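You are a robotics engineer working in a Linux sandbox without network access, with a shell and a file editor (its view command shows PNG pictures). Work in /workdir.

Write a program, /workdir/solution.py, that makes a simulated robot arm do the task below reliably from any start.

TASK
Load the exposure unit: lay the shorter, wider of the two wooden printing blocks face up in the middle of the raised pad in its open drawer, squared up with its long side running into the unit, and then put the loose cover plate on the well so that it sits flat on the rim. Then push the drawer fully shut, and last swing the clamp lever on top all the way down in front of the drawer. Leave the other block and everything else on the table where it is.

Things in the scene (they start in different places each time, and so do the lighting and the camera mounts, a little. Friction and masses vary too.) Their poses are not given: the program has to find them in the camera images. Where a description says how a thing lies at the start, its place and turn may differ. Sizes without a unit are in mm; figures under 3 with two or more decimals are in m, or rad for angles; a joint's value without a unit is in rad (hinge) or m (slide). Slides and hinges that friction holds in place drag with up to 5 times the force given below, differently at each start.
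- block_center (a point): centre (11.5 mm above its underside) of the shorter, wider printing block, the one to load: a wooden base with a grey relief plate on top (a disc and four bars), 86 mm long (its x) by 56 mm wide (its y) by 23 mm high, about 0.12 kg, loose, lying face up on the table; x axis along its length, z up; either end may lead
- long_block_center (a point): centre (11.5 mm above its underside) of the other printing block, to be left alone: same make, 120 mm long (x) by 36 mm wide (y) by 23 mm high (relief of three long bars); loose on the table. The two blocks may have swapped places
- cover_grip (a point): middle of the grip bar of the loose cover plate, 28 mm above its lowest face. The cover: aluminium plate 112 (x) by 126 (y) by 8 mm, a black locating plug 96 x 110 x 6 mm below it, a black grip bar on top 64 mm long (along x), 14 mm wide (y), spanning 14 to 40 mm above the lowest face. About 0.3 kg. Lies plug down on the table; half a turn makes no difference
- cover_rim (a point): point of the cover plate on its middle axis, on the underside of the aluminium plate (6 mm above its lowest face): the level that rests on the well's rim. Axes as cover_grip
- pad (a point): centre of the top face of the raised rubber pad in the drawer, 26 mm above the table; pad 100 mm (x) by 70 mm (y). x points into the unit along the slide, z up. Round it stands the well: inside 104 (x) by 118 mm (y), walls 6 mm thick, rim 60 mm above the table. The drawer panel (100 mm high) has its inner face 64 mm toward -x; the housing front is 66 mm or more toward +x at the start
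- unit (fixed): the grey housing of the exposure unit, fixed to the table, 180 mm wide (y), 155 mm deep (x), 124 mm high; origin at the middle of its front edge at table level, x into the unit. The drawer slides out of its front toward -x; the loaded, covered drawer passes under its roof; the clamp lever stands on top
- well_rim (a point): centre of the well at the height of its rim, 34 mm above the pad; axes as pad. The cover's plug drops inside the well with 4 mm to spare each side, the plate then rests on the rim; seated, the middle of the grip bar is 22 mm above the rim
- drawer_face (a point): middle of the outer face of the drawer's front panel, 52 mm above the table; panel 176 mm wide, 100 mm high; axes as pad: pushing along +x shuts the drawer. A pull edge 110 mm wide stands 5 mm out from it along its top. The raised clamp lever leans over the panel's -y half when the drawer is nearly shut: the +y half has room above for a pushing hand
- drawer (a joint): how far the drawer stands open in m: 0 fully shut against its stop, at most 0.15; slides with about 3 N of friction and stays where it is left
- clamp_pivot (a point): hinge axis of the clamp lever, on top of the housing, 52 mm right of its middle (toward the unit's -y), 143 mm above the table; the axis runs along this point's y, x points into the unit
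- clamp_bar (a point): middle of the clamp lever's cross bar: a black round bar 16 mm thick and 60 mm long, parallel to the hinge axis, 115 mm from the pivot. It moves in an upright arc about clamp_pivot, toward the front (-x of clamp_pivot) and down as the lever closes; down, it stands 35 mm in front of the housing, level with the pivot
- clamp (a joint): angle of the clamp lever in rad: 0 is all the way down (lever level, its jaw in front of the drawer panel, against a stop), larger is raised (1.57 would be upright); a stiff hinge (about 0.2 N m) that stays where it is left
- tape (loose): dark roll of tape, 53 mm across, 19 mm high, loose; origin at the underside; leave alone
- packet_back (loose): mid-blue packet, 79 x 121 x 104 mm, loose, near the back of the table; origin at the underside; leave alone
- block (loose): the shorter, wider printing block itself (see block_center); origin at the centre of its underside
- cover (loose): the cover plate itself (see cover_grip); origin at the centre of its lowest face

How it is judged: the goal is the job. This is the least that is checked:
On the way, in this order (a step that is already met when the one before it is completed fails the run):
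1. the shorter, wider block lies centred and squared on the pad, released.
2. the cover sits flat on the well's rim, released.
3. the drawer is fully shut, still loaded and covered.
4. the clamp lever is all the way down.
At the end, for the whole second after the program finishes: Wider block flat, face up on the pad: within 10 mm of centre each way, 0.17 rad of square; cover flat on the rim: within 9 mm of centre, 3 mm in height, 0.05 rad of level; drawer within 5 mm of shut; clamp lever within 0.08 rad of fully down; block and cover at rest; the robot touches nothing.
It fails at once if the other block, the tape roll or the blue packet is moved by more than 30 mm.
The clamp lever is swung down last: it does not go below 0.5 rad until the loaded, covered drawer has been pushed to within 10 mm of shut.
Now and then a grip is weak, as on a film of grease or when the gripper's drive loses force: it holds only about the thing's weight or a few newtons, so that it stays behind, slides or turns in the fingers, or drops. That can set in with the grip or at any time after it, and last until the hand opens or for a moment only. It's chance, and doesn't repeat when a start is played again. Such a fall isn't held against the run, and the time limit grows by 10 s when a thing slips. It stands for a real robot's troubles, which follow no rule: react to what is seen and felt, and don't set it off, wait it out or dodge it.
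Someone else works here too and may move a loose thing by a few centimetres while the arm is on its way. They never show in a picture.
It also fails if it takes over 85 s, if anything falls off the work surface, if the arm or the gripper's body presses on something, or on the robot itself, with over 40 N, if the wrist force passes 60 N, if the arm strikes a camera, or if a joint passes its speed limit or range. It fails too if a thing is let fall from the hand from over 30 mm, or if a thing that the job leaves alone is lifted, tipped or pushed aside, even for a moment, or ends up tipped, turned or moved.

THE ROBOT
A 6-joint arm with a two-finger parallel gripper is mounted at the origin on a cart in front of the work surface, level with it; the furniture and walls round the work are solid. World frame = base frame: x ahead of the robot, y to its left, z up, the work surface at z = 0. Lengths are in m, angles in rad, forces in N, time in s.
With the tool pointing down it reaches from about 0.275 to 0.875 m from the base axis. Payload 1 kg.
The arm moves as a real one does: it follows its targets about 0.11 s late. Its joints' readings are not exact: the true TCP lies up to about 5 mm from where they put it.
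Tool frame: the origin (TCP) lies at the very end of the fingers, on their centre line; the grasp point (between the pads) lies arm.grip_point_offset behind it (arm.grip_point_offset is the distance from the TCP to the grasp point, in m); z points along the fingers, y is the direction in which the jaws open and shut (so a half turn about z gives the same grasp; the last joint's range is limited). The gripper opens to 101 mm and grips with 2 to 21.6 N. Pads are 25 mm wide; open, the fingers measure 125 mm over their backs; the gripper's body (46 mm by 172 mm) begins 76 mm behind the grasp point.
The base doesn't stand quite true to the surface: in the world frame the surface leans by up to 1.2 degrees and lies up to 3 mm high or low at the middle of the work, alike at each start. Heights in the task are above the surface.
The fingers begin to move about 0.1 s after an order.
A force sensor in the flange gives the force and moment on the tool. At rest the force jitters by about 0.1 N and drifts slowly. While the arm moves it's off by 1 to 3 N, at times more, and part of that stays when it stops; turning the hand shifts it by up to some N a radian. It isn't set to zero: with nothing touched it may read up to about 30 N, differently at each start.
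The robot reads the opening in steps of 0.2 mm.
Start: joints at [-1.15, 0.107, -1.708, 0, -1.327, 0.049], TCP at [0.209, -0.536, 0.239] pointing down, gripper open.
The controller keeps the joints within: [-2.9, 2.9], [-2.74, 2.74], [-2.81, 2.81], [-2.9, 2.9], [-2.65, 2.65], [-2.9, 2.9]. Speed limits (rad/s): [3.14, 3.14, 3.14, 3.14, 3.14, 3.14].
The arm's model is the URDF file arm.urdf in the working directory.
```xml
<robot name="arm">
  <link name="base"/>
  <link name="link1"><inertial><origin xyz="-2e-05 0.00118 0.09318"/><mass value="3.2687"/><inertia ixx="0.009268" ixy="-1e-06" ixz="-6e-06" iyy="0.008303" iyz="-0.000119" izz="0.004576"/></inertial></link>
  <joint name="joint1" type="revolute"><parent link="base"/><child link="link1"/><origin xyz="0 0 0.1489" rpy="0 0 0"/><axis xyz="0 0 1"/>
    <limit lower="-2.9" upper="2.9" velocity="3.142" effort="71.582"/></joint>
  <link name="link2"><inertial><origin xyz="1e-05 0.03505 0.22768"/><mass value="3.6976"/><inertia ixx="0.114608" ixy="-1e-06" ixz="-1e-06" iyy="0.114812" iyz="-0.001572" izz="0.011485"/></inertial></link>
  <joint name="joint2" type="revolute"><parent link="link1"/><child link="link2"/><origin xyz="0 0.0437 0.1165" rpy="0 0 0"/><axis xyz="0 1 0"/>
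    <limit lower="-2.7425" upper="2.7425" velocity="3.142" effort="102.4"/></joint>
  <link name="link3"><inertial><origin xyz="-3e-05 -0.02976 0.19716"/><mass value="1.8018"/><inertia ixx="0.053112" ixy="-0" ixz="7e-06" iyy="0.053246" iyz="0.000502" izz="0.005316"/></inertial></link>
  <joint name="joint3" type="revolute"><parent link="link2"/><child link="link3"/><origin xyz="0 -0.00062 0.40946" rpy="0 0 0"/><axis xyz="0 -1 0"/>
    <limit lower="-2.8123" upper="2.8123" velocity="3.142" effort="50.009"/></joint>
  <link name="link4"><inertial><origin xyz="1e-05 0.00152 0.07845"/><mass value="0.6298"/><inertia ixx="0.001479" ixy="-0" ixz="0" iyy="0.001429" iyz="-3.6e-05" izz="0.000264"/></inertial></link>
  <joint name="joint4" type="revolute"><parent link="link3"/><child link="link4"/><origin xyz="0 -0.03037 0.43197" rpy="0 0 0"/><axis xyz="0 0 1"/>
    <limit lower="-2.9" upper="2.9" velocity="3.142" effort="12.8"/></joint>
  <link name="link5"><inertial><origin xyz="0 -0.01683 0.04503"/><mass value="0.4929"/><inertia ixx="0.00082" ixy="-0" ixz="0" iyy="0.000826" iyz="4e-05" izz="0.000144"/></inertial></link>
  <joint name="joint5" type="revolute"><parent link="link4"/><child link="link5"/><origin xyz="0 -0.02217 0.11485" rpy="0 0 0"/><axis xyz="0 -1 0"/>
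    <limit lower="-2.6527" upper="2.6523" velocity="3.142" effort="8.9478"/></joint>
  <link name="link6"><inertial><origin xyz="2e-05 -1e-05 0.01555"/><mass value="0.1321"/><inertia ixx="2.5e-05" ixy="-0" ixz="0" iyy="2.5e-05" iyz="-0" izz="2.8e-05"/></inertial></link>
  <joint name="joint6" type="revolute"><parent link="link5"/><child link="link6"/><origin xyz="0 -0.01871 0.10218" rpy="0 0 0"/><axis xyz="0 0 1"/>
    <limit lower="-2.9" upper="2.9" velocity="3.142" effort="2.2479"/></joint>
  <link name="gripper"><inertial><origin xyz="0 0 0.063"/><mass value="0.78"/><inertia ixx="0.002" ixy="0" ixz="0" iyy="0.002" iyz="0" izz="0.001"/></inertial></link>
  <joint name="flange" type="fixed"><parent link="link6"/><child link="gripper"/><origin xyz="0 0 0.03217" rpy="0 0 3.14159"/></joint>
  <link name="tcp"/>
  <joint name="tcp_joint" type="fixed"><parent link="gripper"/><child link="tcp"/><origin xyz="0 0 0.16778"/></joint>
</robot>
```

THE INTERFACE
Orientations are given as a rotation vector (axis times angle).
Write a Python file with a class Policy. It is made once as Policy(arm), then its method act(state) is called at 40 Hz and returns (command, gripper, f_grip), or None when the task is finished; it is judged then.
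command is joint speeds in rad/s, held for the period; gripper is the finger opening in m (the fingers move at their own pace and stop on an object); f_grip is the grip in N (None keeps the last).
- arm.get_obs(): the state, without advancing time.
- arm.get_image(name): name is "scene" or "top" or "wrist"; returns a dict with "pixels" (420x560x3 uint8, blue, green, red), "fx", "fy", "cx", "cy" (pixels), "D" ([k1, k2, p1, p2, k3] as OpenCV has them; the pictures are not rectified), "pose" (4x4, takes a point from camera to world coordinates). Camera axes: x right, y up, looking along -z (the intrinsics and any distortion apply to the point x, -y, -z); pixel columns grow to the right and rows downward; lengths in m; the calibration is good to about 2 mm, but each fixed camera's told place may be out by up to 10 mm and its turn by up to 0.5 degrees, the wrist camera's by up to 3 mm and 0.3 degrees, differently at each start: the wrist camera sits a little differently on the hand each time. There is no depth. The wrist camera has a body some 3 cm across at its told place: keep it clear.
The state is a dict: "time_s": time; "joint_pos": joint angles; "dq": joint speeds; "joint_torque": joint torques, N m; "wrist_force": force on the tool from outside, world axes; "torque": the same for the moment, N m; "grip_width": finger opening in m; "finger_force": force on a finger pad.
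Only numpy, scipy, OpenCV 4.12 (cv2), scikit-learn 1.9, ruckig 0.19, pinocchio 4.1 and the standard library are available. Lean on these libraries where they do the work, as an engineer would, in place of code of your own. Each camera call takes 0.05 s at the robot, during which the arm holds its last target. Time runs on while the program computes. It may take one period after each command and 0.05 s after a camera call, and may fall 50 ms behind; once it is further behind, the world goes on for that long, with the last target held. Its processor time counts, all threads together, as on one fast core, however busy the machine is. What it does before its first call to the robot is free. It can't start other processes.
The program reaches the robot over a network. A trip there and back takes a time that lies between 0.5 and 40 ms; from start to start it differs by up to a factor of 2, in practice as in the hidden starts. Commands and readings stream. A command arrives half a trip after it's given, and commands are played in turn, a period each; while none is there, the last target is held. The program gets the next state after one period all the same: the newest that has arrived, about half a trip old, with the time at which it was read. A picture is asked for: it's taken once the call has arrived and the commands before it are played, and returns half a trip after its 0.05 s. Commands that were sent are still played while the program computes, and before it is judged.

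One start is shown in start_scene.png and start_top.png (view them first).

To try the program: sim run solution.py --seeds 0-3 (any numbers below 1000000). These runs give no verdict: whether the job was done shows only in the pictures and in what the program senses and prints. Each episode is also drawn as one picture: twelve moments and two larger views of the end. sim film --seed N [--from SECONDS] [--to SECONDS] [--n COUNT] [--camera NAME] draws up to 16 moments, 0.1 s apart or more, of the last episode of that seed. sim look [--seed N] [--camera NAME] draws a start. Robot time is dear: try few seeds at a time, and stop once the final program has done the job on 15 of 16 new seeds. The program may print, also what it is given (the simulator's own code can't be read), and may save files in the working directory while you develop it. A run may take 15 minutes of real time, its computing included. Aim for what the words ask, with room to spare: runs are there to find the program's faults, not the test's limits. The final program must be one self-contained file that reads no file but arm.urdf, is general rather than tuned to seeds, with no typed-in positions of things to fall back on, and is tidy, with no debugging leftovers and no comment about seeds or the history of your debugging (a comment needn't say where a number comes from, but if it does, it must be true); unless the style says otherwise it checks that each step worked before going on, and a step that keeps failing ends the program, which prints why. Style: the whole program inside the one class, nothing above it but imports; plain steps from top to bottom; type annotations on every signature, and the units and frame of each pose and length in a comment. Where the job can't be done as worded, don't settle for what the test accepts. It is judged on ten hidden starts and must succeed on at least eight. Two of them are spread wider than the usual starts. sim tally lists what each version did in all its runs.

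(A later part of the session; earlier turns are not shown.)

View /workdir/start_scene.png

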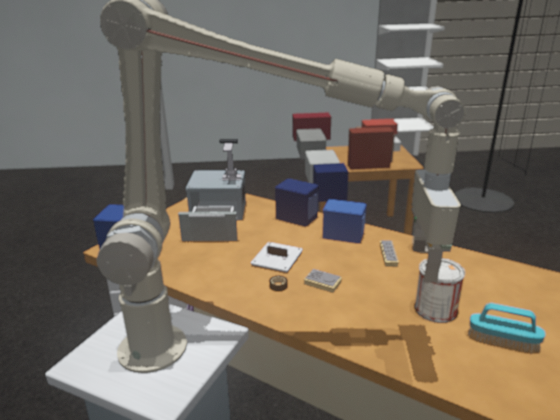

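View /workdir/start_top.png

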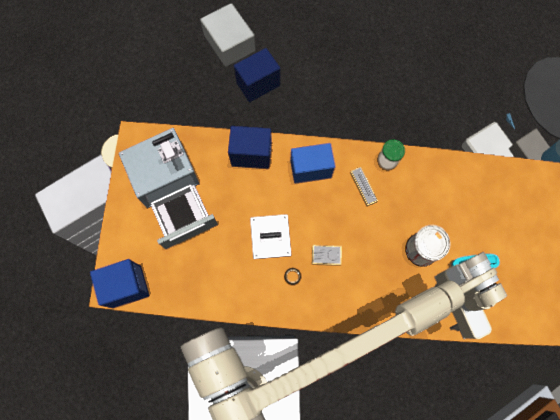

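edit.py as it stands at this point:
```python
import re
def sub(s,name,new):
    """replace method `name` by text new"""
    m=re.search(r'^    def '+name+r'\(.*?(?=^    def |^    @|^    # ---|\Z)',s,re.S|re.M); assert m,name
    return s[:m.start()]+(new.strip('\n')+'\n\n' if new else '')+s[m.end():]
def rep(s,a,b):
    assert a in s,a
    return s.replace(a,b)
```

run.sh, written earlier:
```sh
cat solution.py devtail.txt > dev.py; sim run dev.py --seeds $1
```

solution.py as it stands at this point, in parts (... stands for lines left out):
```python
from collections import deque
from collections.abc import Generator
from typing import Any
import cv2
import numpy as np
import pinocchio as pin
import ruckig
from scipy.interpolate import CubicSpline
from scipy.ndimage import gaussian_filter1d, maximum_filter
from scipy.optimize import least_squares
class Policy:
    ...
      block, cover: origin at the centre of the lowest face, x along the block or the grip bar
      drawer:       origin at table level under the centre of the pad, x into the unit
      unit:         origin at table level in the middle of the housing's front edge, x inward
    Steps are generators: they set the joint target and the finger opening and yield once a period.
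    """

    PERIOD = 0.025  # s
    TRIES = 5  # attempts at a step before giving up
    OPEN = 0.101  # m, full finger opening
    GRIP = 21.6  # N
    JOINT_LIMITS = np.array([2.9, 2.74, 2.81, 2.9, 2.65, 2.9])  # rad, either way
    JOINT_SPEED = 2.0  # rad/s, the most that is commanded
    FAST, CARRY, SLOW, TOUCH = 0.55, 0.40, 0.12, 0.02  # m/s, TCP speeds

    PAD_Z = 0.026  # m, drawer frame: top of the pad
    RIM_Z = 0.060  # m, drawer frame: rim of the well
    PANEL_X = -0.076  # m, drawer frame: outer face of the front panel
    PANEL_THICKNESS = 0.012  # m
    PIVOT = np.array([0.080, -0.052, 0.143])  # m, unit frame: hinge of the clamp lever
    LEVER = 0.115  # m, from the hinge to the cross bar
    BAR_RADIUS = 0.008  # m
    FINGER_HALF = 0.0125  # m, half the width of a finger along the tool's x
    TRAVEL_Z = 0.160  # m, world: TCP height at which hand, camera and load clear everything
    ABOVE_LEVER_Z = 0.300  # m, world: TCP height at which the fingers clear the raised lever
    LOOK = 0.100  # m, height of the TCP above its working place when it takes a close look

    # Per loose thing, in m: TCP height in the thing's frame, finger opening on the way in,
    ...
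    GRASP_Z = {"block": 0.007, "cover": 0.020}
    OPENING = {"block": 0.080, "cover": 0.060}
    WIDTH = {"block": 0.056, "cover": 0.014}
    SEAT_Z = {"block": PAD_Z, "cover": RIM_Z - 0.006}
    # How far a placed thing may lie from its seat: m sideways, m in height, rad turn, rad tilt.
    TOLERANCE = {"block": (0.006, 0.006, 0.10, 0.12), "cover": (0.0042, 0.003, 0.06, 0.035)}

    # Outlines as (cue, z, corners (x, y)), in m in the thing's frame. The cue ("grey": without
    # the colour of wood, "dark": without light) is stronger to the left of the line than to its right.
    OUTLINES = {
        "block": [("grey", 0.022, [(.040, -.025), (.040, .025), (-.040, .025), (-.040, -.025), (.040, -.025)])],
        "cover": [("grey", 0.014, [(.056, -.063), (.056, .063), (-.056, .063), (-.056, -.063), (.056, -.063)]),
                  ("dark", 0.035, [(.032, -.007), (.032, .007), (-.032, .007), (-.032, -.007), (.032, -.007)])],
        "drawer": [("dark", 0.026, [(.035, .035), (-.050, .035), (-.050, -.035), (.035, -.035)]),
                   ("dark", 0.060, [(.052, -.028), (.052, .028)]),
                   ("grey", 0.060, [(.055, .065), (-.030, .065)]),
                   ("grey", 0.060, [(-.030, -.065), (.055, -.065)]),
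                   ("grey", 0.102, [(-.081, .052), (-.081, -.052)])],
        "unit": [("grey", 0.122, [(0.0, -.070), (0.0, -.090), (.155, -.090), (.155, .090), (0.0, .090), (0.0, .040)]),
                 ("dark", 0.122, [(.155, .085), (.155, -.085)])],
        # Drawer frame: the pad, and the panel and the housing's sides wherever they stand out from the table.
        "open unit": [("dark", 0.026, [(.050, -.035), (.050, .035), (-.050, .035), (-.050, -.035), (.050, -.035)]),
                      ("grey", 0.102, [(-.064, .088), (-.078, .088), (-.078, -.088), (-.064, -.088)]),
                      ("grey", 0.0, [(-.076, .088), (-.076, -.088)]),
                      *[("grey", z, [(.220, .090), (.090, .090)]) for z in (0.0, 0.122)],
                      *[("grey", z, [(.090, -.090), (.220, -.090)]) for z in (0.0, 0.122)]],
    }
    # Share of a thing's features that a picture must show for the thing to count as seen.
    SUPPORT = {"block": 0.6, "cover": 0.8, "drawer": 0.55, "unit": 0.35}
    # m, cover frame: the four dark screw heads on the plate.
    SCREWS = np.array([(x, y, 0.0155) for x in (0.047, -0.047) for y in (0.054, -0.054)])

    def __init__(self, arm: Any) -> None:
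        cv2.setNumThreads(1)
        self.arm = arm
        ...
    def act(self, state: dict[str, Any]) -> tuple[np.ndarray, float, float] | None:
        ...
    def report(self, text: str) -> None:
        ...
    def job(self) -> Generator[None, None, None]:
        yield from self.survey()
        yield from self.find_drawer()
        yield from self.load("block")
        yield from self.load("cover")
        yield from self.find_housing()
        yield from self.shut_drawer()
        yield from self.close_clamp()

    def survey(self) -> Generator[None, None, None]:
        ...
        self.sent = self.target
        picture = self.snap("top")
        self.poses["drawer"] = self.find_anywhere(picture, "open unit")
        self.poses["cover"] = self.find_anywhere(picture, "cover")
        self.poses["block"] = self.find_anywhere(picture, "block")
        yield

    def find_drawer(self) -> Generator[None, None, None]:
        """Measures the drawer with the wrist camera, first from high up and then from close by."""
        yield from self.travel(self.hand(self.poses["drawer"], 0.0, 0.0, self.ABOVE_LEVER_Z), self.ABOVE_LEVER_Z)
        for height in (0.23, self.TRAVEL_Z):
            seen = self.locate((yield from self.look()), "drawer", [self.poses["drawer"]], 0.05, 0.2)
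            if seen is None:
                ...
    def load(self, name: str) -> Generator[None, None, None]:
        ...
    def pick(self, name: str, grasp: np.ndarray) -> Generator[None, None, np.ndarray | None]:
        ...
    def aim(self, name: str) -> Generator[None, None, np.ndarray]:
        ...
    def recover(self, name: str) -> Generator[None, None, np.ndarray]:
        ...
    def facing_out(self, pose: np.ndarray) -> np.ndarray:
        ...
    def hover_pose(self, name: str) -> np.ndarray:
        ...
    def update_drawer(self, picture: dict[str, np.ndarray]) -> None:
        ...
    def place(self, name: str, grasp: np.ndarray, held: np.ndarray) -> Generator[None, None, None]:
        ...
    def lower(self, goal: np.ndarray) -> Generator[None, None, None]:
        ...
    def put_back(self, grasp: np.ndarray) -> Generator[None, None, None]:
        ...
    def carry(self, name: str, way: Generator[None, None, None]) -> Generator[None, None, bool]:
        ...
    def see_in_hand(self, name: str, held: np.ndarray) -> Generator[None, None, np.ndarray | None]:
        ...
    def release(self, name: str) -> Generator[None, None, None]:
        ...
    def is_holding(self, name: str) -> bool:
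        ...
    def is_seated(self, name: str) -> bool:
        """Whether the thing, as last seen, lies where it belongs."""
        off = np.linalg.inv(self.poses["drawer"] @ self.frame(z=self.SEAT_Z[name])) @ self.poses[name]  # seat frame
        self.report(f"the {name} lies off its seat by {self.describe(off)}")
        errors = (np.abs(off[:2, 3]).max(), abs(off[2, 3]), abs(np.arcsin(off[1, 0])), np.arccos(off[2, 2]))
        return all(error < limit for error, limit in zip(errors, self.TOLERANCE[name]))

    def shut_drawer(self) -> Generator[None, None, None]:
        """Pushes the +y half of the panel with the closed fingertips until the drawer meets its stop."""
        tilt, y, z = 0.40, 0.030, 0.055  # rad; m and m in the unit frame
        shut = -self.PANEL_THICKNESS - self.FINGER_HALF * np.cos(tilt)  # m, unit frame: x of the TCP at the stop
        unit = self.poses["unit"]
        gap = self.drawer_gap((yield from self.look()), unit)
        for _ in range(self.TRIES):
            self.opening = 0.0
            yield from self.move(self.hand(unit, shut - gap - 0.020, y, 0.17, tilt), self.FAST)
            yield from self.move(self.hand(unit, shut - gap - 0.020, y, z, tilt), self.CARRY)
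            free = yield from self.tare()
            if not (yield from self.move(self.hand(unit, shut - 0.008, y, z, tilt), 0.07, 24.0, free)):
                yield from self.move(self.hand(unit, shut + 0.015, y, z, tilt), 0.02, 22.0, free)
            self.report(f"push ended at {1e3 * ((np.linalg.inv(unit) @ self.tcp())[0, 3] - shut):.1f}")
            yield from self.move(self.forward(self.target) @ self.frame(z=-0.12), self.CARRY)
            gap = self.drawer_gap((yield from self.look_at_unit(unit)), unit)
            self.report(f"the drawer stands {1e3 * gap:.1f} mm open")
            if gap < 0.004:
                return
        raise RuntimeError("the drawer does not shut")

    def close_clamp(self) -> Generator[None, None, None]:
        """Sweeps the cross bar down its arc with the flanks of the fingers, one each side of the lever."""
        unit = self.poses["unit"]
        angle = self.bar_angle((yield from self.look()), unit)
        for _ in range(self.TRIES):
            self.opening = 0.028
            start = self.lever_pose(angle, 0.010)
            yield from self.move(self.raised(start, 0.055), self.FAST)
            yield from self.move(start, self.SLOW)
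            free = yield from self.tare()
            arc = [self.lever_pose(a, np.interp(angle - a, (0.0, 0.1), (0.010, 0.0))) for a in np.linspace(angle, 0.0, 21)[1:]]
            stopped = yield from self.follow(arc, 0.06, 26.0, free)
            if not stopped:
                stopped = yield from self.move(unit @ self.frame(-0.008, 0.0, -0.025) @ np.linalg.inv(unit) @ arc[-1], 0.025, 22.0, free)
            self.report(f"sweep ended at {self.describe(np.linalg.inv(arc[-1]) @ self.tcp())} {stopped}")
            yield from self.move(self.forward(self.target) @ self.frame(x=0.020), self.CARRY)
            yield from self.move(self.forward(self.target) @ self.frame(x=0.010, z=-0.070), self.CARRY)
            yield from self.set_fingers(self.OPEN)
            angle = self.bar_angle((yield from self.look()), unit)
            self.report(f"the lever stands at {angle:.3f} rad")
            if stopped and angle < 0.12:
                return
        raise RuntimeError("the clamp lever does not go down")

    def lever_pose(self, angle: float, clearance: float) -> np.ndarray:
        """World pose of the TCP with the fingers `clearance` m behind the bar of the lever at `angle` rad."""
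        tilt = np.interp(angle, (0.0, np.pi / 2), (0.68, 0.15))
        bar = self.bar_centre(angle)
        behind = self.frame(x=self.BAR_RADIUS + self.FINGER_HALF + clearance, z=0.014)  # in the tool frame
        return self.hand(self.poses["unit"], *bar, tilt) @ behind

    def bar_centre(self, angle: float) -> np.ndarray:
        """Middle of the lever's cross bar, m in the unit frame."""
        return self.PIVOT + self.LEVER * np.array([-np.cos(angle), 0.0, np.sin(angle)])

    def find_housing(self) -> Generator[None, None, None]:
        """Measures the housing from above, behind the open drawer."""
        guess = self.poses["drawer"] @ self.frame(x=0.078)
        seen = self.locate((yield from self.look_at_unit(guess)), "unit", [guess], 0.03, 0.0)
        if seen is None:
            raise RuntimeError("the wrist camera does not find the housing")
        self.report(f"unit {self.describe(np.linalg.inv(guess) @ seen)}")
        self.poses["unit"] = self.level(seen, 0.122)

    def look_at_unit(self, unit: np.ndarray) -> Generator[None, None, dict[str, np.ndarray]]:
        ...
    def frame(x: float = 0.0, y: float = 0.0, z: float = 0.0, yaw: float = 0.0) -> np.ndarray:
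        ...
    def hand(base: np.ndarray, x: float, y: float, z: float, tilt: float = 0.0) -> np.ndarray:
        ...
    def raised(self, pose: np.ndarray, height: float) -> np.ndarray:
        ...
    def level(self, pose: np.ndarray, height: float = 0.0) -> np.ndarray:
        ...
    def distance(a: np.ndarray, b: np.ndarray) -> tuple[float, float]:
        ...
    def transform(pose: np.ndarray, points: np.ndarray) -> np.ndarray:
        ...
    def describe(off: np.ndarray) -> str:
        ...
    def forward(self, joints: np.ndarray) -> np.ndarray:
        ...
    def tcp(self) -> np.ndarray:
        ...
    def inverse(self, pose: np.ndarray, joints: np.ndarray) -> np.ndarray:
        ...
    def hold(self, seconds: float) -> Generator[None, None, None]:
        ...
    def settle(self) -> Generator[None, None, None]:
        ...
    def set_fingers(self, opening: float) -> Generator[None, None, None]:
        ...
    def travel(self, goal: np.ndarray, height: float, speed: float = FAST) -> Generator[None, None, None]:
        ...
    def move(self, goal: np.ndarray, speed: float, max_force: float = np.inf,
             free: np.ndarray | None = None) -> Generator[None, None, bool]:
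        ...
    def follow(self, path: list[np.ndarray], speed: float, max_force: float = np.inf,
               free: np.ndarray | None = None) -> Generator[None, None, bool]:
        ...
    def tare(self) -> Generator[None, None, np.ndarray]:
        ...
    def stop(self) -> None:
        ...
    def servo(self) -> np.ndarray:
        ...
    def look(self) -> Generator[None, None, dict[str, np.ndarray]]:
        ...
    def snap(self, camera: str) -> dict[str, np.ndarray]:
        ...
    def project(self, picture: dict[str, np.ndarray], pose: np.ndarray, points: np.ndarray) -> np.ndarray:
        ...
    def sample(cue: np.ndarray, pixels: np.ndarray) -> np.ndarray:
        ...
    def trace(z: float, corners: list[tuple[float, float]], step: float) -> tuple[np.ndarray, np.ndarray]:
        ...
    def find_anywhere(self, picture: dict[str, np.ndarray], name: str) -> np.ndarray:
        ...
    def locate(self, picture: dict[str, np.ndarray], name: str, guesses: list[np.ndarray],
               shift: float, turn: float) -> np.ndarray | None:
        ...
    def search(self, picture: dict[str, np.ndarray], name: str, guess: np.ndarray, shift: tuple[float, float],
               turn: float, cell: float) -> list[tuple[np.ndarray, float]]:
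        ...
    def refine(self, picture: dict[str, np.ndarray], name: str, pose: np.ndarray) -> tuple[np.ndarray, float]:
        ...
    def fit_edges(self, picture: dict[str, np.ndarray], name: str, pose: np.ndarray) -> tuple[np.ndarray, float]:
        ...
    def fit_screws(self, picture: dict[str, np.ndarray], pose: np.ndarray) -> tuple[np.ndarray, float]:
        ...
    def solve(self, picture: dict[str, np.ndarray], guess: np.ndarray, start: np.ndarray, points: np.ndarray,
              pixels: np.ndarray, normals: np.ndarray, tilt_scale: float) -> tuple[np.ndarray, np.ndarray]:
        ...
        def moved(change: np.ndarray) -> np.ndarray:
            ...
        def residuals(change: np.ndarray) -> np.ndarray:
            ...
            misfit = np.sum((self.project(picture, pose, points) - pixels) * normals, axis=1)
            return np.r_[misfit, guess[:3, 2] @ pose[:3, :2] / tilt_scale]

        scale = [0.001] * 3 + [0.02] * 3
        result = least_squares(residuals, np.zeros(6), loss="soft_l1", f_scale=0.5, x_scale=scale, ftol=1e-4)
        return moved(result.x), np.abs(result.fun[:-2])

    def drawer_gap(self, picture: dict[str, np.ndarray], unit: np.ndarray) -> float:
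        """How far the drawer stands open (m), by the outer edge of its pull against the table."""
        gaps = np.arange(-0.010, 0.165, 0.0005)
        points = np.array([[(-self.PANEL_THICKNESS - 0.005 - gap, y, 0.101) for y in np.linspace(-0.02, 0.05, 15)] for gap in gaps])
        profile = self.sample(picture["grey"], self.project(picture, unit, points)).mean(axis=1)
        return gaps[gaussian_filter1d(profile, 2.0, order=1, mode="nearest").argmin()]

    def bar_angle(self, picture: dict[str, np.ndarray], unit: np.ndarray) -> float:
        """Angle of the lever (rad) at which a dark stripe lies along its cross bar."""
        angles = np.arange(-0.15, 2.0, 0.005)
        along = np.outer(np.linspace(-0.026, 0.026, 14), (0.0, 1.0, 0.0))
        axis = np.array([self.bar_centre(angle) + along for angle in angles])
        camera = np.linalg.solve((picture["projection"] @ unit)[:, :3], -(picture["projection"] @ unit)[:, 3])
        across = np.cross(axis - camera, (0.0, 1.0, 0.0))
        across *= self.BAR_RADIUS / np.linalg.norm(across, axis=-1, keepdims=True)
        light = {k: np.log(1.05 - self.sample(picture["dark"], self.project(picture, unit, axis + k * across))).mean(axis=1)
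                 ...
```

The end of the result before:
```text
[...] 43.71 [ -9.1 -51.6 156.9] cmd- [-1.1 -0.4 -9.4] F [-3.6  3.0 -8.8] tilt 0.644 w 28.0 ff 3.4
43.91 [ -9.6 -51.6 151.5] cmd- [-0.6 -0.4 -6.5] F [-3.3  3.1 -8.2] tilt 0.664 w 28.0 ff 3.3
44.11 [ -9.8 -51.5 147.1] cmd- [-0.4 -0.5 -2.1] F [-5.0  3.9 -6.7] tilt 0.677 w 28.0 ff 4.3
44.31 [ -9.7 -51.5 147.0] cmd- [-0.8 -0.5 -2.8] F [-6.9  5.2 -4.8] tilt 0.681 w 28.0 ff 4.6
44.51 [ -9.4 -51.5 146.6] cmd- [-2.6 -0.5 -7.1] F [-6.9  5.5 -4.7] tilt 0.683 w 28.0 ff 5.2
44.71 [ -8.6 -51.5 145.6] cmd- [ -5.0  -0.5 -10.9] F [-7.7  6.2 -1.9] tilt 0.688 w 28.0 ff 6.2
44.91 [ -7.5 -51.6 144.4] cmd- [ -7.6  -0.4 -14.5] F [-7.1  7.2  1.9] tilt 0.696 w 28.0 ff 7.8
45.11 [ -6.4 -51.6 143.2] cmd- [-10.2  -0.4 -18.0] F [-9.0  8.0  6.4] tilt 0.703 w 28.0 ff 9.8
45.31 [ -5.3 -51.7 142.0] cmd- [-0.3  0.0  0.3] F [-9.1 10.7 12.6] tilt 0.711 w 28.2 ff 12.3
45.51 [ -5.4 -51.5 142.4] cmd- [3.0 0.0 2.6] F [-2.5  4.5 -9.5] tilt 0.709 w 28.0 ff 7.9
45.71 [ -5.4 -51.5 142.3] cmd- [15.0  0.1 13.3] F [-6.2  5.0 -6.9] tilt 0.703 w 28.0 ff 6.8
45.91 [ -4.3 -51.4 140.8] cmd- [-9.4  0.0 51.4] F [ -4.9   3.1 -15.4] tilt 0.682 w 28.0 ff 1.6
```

```bash
cd /workdir; python - <<'E'
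from edit import *
s=open('solution.py').read()
s=sub(s,'find_housing','')
s=sub(s,'look_at_unit','')
s=rep(s,'        yield from self.find_housing()\n','').replace('find_drawer','find_unit')
a=s.index('        "unit": [("grey"'); b=s.index('        # Drawer frame: the pad'); s=s[:a]+s[b:]
s=rep(s,', "unit": 0.35}','}')
s=rep(s,'(.040, -.025), (.040, .025), (-.040, .025), (-.040, -.025), (.040, -.025)','(.0397, -.0248), (.0397, .0248), (-.0397, .0248), (-.0397, -.0248), (.0397, -.0248)')
s=sub(s,'find_unit','''
    def find_unit(self) -> Generator[None, None, None]:
        """Measures the drawer with the wrist camera, from high up and then closer, and the housing behind it."""
        for x, z in ((0.0, self.ABOVE_LEVER_Z), (0.010, 0.200)):  # m, drawer frame
            yield from self.travel(self.hand(self.poses["drawer"], x, 0.0, z), self.ABOVE_LEVER_Z)
            picture = yield from self.look()
            seen = self.locate(picture, "drawer", [self.poses["drawer"]], 0.05, 0.2)
            if seen is None:
                raise RuntimeError("the wrist camera does not find the drawer")
            self.poses["drawer"] = self.level(seen, self.RIM_Z)
        front = self.front_edge(picture, self.poses["drawer"], (0.055, 0.120), (0.072, 0.084), self.ROOF_Z)
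        self.poses["unit"] = self.poses["drawer"] @ self.frame(x=front)
        self.report(f"front {1e3 * front:.1f}")
''')
s=rep(s,'    PANEL_THICKNESS = 0.012  # m\n','''    PANEL_THICKNESS = 0.012  # m
    PULL = np.array([-0.018, 0.0, 0.101])  # m, unit frame: outer top edge of the pull with the drawer shut
    ROOF_Z = 0.122  # m, unit frame: the rounded edge of the housing's roof
''')
s=sub(s,'drawer_gap','''
    def front_edge(self, picture: dict[str, np.ndarray], base: np.ndarray, x_range: tuple[float, float],
                   y_range: tuple[float, float], z: float) -> float:
        """x (m) at which a grey edge along y, at height `z` m, stands out from the table; all in frame `base`."""
        xs = np.arange(*x_range, 0.0005)
        points = np.array([[(x, y, z) for y in np.linspace(*y_range, 15)] for x in xs])
        profile = self.sample(picture["grey"], self.project(picture, base, points)).mean(axis=1)
        return xs[gaussian_filter1d(profile, 2.0, order=1, mode="nearest").argmax()]
''')
s=rep(s,'''unit: np.ndarray) -> float:
        """Angle of the lever (rad) at which a dark stripe lies along its cross bar."""
        angles = np.arange(-0.15, 2.0, 0.005)
''','''low: float, high: float) -> float:
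        """Angle of the lever, between `low` and `high` rad, at which a dark stripe lies along its cross bar."""
        unit, angles = self.poses["unit"], np.arange(low, high, 0.005)
''')
s=sub(s,'shut_drawer','''
    def shut_drawer(self) -> Generator[None, None, None]:
        """Pushes the +y half of the panel with the closed fingertips until the drawer meets its stop."""
        tilt, y, z = 0.33, 0.030, 0.060  # rad; m and m in the unit frame
        shut = -self.PANEL_THICKNESS - self.FINGER_HALF * np.cos(tilt)  # m, unit frame: x of the TCP at the stop
        unit = self.poses["unit"]
        gap = -(np.linalg.inv(unit) @ self.poses["drawer"])[0, 3] - self.PANEL_X - self.PANEL_THICKNESS  # m
        for _ in range(self.PUSHES):
            self.opening = 0.0
            yield from self.move(self.hand(unit, shut - gap - 0.020, y, 0.17, tilt), self.FAST)
            yield from self.move(self.hand(unit, shut - gap - 0.020, y, z, tilt), self.CARRY)
            free = yield from self.tare()
            stopped = yield from self.move(self.hand(unit, shut - 0.008, y, z, tilt), 0.07, 24.0, free)
            stopped = stopped or (yield from self.move(self.hand(unit, shut + 0.020, y, z, tilt), 0.02, 22.0, free))
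            felt = shut - (np.linalg.inv(unit) @ self.tcp())[0, 3]  # m
            yield from self.move(self.forward(self.target) @ self.frame(x=-0.025, z=-0.120), self.CARRY)
            self.opening = self.OPEN
            yield from self.move(self.hand(unit, -0.030, -0.010, self.ABOVE_LEVER_Z, 0.22), self.FAST)
            picture = yield from self.look()
            gap = self.PULL[0] - self.front_edge(picture, unit, (self.PULL[0] - gap - 0.01, -0.005), (-0.02, 0.05), self.PULL[2])
            self.report(f"the drawer is felt {1e3 * felt:.1f} mm and seen {1e3 * gap:.1f} mm from shut")
            if stopped and (felt + gap) / 2 < 0.004:
                return
        raise RuntimeError("the drawer does not shut")
''')
s=sub(s,'close_clamp','''
    def close_clamp(self) -> Generator[None, None, None]:
        """Sweeps the cross bar down its arc with the flanks of the fingers, one each side of the lever."""
        raised = self.bar_angle((yield from self.look()), 0.5, 2.0)  # rad
        self.report(f"the lever stands at {raised:.3f} rad")
        start = self.lever_pose(raised, 0.010)
        arc = [self.lever_pose(angle, np.interp(raised - angle, (0.0, 0.1), (0.010, 0.0)))
               for angle in np.linspace(raised, 0.0, 21)[1:]]
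        pressed = self.raised(arc[-1] @ self.frame(x=-0.010), -0.018)  # beyond the stop, since the arm gives
        for _ in range(self.PUSHES):
            self.opening = 0.030
            yield from self.travel(self.raised(start, 0.055), self.ABOVE_LEVER_Z)
            yield from self.move(start, self.SLOW)
            free = yield from self.tare()
            stopped = yield from self.follow(arc, 0.08, 26.0, free)
            stopped = stopped or (yield from self.move(pressed, 0.025, 20.0, free))
            felt = (np.linalg.inv(arc[-1]) @ self.tcp())[0, 3] / (self.LEVER * np.sin(self.END_TILT))  # rad
            yield from self.move(self.forward(self.target) @ self.frame(x=0.030), self.SLOW)
            yield from self.move(self.forward(self.target) @ self.frame(z=-0.070), self.CARRY)
            yield from self.set_fingers(self.OPEN)
            seen = self.bar_angle((yield from self.look()), -0.2, 0.7)
            self.report(f"the lever is felt at {felt:.3f} rad and seen at {seen:.3f} rad")
            if stopped and (felt + seen) / 2 < 0.07:
                return
        raise RuntimeError("the clamp lever does not go down")
''')
s=rep(s,'(0.68, 0.15))','(self.END_TILT, 0.15))')
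s=rep(s,'    BAR_RADIUS =','    END_TILT = 0.68  # rad, tilt of the hand when it has the lever down\n    BAR_RADIUS =')
s=rep(s,'    TRIES = 5  # attempts at a step before giving up\n','    TRIES = 5  # attempts at seeing or placing a thing before giving up\n    PUSHES = 3  # attempts at the drawer or the lever before giving up\n')
open('solution.py','w').write(s)
t=open('devtail.txt').read()
t=rep(t,"if r is None: pickle","if r is None or (st['time_s']>83 and len(s.log)%40==0): pickle")
open('devtail.txt','w').write(t)
E
sh run.sh 1-6
```

```text
seed 1: ran (46.31 s, 0.35 s of it while the program computed)
  peaks (forces smoothed over 0.04 s; joint_speed as a share of its limit): {'wrist_N': 31.65, 'joint_speed': 0.59}
  printed:
    id 2225217
      4.2 s  front 70.5
      7.0 s  the block lies off its seat by [-391.5 -271.5  -31.6] mm, [ 0.001  0.013 -0.193] rad
     10.0 s  block in hand [1.2 2.  0.6] mm, [ 0.002 -0.005  0.003] rad
     12.6 s  block in hand [-0.1  0.1 -0.1] mm, [0.001 0.    0.   ] rad
     15.0 s  set down at [ 0.2 -0.2 -0.4] mm, [-0. -0. -0.] rad
     16.5 s  the block lies off its seat by [-1.1 -0.1 -0.7] mm, [-0.001  0.    -0.003] rad
     19.4 s  the cover lies off its seat by [-259.5 -190.6  -57.2] mm, [-0.013  0.003  0.839] rad
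     22.6 s  cover in hand [0.5 2.2 0.1] mm, [ 0.014 -0.009  0.002] rad
     25.0 s  cover in hand [ 0.4 -0.1  0.6] mm, [-0.005 -0.003  0.001] rad
     27.2 s  set down at [ 2.1  0.6 -1.2] mm, [-0.002  0.005 -0.002] rad
     28.8 s  the cover lies off its seat by [ 1.2 -0.9  1.2] mm, [-0.004 -0.012  0.   ] rad
     36.1 s  the drawer is felt -0.4 mm and seen 1.6 mm from shut
     36.6 s  the lever stands at 1.280 rad
     44.9 s  the lever is felt at 0.022 rad and seen at -0.090 rad
     44.9 s  done
seed 2: ran (46.03 s, 0.28 s of it while the program computed)
  peaks (forces smoothed over 0.04 s; joint_speed as a share of its limit): {'wrist_N': 31.67, 'joint_speed': 0.63}; upsets: ['block was moved 19 mm at 5.4 s']
  printed:
    id 2225218
      4.2 s  front 74.5
      7.0 s  the block lies off its seat by [-153.1 -433.1  -29.9] mm, [-0.013  0.025  0.907] rad
     10.0 s  block in hand [ 1.3 -0.7  1.1] mm, [-0.005 -0.013 -0.   ] rad
     12.6 s  block in hand [ 0.3  0.  -0. ] mm, [-0.003 -0.009  0.   ] rad
     14.9 s  set down at [-0.9 -0.2  0.3] mm, [ 0.    -0.002 -0.   ] rad
     16.4 s  the block lies off its seat by [-2.3 -1.2 -2. ] mm, [-0.001 -0.001 -0.001] rad
     19.1 s  the cover lies off its seat by [-117.3 -220.6  -55.3] mm, [-0.005 -0.008  0.588] rad
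     22.3 s  cover in hand [ 0.8 -0.9  0. ] mm, [-0.001 -0.001  0.001] rad
     24.3 s  cover in hand [-0.1  0.  -0.1] mm, [ 0.004  0.003 -0.003] rad
     26.6 s  set down at [ 2.1  0.2 -0.4] mm, [-0.001  0.005 -0.001] rad
     28.1 s  the cover lies off its seat by [ 1.7 -0.8  0.6] mm, [-0.008 -0.012  0.002] rad
     35.6 s  the drawer is felt -1.1 mm and seen 1.6 mm from shut
     36.1 s  the lever stands at 1.390 rad
     44.7 s  the lever is felt at 0.032 rad and seen at -0.155 rad
     44.7 s  done
seed 3: ran (77.61 s, 0.37 s of it while the program computed)
  peaks (forces smoothed over 0.04 s; joint_speed as a share of its limit): {'wrist_N': 9.05, 'joint_speed': 0.63}; upsets: ['block was moved 25 mm at 5.0 s']
  printed:
    id 2225218
      4.0 s  front 67.0
      7.8 s  the block lies off its seat by [-286.4 -403.   -27.3] mm, [ 0.024  0.011 -1.931] rad
     10.8 s  block in hand [-0.  -0.1 -0.7] mm, [-0.004  0.003 -0.   ] rad
     13.5 s  block in hand [0.4 0.2 0.1] mm, [ 0.012 -0.005  0.001] rad
     15.8 s  set down at [ 0.   0.  -1.8] mm, [-0.    -0.001  0.001] rad
     17.3 s  the block lies off its seat by [-2.  -0.6  1. ] mm, [-0.003 -0.001 -0.002] rad
     19.6 s  the cover lies off its seat by [-145.2 -307.4  -53.8] mm, [-0.002 -0.007  0.905] rad
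     22.7 s  cover in hand [ 0.5 -0.2 -0.3] mm, [0.004 0.004 0.004] rad
     25.0 s  the cover has turned in the fingers
     30.9 s  the cover lies off its seat by [-145.6 -307.4  -54.4] mm, [-0.006 -0.004  0.906] rad
     34.0 s  cover in hand [ 0.9 -0.3  0.4] mm, [ 0.008 -0.008  0.002] rad
     36.3 s  the cover has turned in the fingers
     42.2 s  the cover lies off its seat by [-146.  -307.4  -54.4] mm, [-0.003 -0.005  0.906] rad
     45.4 s  cover in hand [ 0.5 -0.3  0.3] mm, [-0.002 -0.001  0.002] rad
     47.7 s  the cover has turned in the fingers
     53.5 s  the cover lies off its seat by [-146.5 -307.3  -54.5] mm, [ 0.001 -0.007  0.906] rad
     56.7 s  cover in hand [ 0.5 -0.2  0.2] mm, [-0.     0.003  0.001] rad
     59.0 s  the cover has turned in the fingers
     64.8 s  the cover lies off its seat by [-147.1 -307.5  -54.8] mm, [-0.008 -0.007  0.906] rad
     68.0 s  cover in hand [ 1.1 -0.2  0.9] mm, [ 0.006 -0.006  0.002] rad
     70.3 s  the cover has turned in the fingers
     76.2 s  the cover lies off its seat by [-147.5 -307.4  -54.7] mm, [-0.009 -0.007  0.908] rad
     76.2 s  giving up: the cover is not in its place after 5 tries
seed 4: ran (46.23 s, 0.29 s of it while the program computed)
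  peaks (forces smoothed over 0.04 s; joint_speed as a share of its limit): {'wrist_N': 29.41, 'joint_speed': 0.43}
  printed:
    id 2225218
      4.0 s  front 75.0
      7.1 s  the block lies off its seat by [-200.  -565.8  -29. ] mm, [ 0.009  0.009 -0.183] rad
     10.0 s  block in hand [1.1 0.  0.2] mm, [-0.002 -0.003  0.001] rad
     13.2 s  block in hand [0.2 0.1 0.1] mm, [ 0.005 -0.003 -0.   ] rad
     15.6 s  set down at [-0.4 -0.1 -0.4] mm, [ 0.    -0.002 -0.   ] rad
     17.1 s  the block lies off its seat by [-2.6 -0.6 -1. ] mm, [-0.    -0.002 -0.002] rad
     19.6 s  the cover lies off its seat by [-125.6 -170.2  -55.3] mm, [-0.015 -0.016 -0.252] rad
     22.8 s  cover in hand [ 0.5 -0.1  0. ] mm, [0.015 0.011 0.002] rad
     24.9 s  cover in hand [ 0.2 -0.   0.3] mm, [ 0.002 -0.003  0.001] rad
     27.1 s  set down at [ 1.1 -0.1 -1.2] mm, [-0.     0.003 -0.   ] rad
     28.7 s  the cover lies off its seat by [ 0.  -0.2  0.8] mm, [-0.    -0.008 -0.002] rad
     36.0 s  the drawer is felt 1.3 mm and seen 1.4 mm from shut
     36.5 s  the lever stands at 1.270 rad
     44.9 s  the lever is felt at 0.026 rad and seen at 0.050 rad
     44.9 s  done
seed 5: ran (45.18 s, 0.37 s of it while the program computed)
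  peaks (forces smoothed over 0.04 s; joint_speed as a share of its limit): {'wrist_N': 33.68, 'joint_speed': 0.6}
  printed:
    id 2226129
      4.1 s  front 66.5
      6.4 s  the block lies off its seat by [-163.5 -543.2  -29.5] mm, [ 5.000e-03 -1.000e-03 -1.324e+00] rad
      9.4 s  block in hand [ 0.2 -0.7  1.1] mm, [ 0.002  0.011 -0.002] rad
     12.6 s  block in hand [-0.   0.1 -0. ] mm, [ 0.002  0.002 -0.   ] rad
     15.0 s  set down at [-0.5 -0.2  0.3] mm, [ 0.    -0.003  0.   ] rad
     16.6 s  the block lies off its seat by [-2.9 -0.8 -1.8] mm, [ 0.     0.009 -0.003] rad
     18.6 s  the cover lies off its seat by [-122.2 -280.3  -54.2] mm, [ 0.007 -0.018 -1.764] rad
     21.7 s  cover in hand [-0.5 -0.6  0.1] mm, [-0.01   0.006 -0.002] rad
     23.9 s  cover in hand [0.3 0.  0.4] mm, [ 0.003  0.001 -0.001] rad
     26.1 s  set down at [ 1.7  0.1 -1.9] mm, [-0.     0.004  0.   ] rad
     27.7 s  the cover lies off its seat by [ 0.8 -0.6  1.4] mm, [-0.008 -0.013  0.001] rad
     34.9 s  the drawer is felt 3.2 mm and seen 0.3 mm from shut
     35.4 s  the lever stands at 1.270 rad
     43.8 s  the lever is felt at -0.001 rad and seen at 0.010 rad
     43.8 s  done
seed 6: ran (44.25 s, 0.28 s of it while the program computed)
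  peaks (forces smoothed over 0.04 s; joint_speed as a share of its limit): {'wrist_N': 32.55, 'joint_speed': 0.6}
  printed:
    id 2226156
      3.9 s  front 80.5
      6.0 s  the block lies off its seat by [-149.2 -418.1  -25.7] mm, [ 0.009  0.008 -1.259] rad
      9.0 s  block in hand [ 0.5 -0.8 -1.1] mm, [ 0.006 -0.     0.002] rad
     11.5 s  block in hand [ 0.1  0.  -0. ] mm, [ 0.002 -0.004 -0.   ] rad
     13.8 s  set down at [ 0.3 -0.  -0.8] mm, [-0.  0.  0.] rad
     15.4 s  the block lies off its seat by [-1.8 -0.3  0.6] mm, [-0.002 -0.003 -0.002] rad
     17.3 s  the cover lies off its seat by [-138.  -210.6  -54.9] mm, [-0.001 -0.006  0.509] rad
     20.4 s  cover in hand [ 0.9 -0.9  0.1] mm, [-0.006 -0.01   0.007] rad
     22.4 s  cover in hand [-0.2 -0.2 -0.1] mm, [ 0.006  0.009 -0.005] rad
     24.7 s  set down at [ 2.8  0.8 -0.9] mm, [-0.002  0.007  0.   ] rad
     26.2 s  the cover lies off its seat by [ 1.9 -0.8  0.8] mm, [ 0.   -0.01 -0.  ] rad
     33.7 s  the drawer is felt 0.6 mm and seen 2.7 mm from shut
     34.2 s  the lever stands at 1.355 rad
     42.9 s  the lever is felt at -0.001 rad and seen at -0.090 rad
     42.9 s  done
seed 1 drawn, picture: /workdir/pics/film_13_1.png
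seed 2 drawn, picture: /workdir/pics/film_13_2.png
seed 3 drawn, picture: /workdir/pics/film_13_3.png
seed 4 drawn, picture: /workdir/pics/film_13_4.png
seed 5 drawn, picture: /workdir/pics/film_13_5.png
seed 6 drawn, picture: /workdir/pics/film_13_6.png
6 run
```

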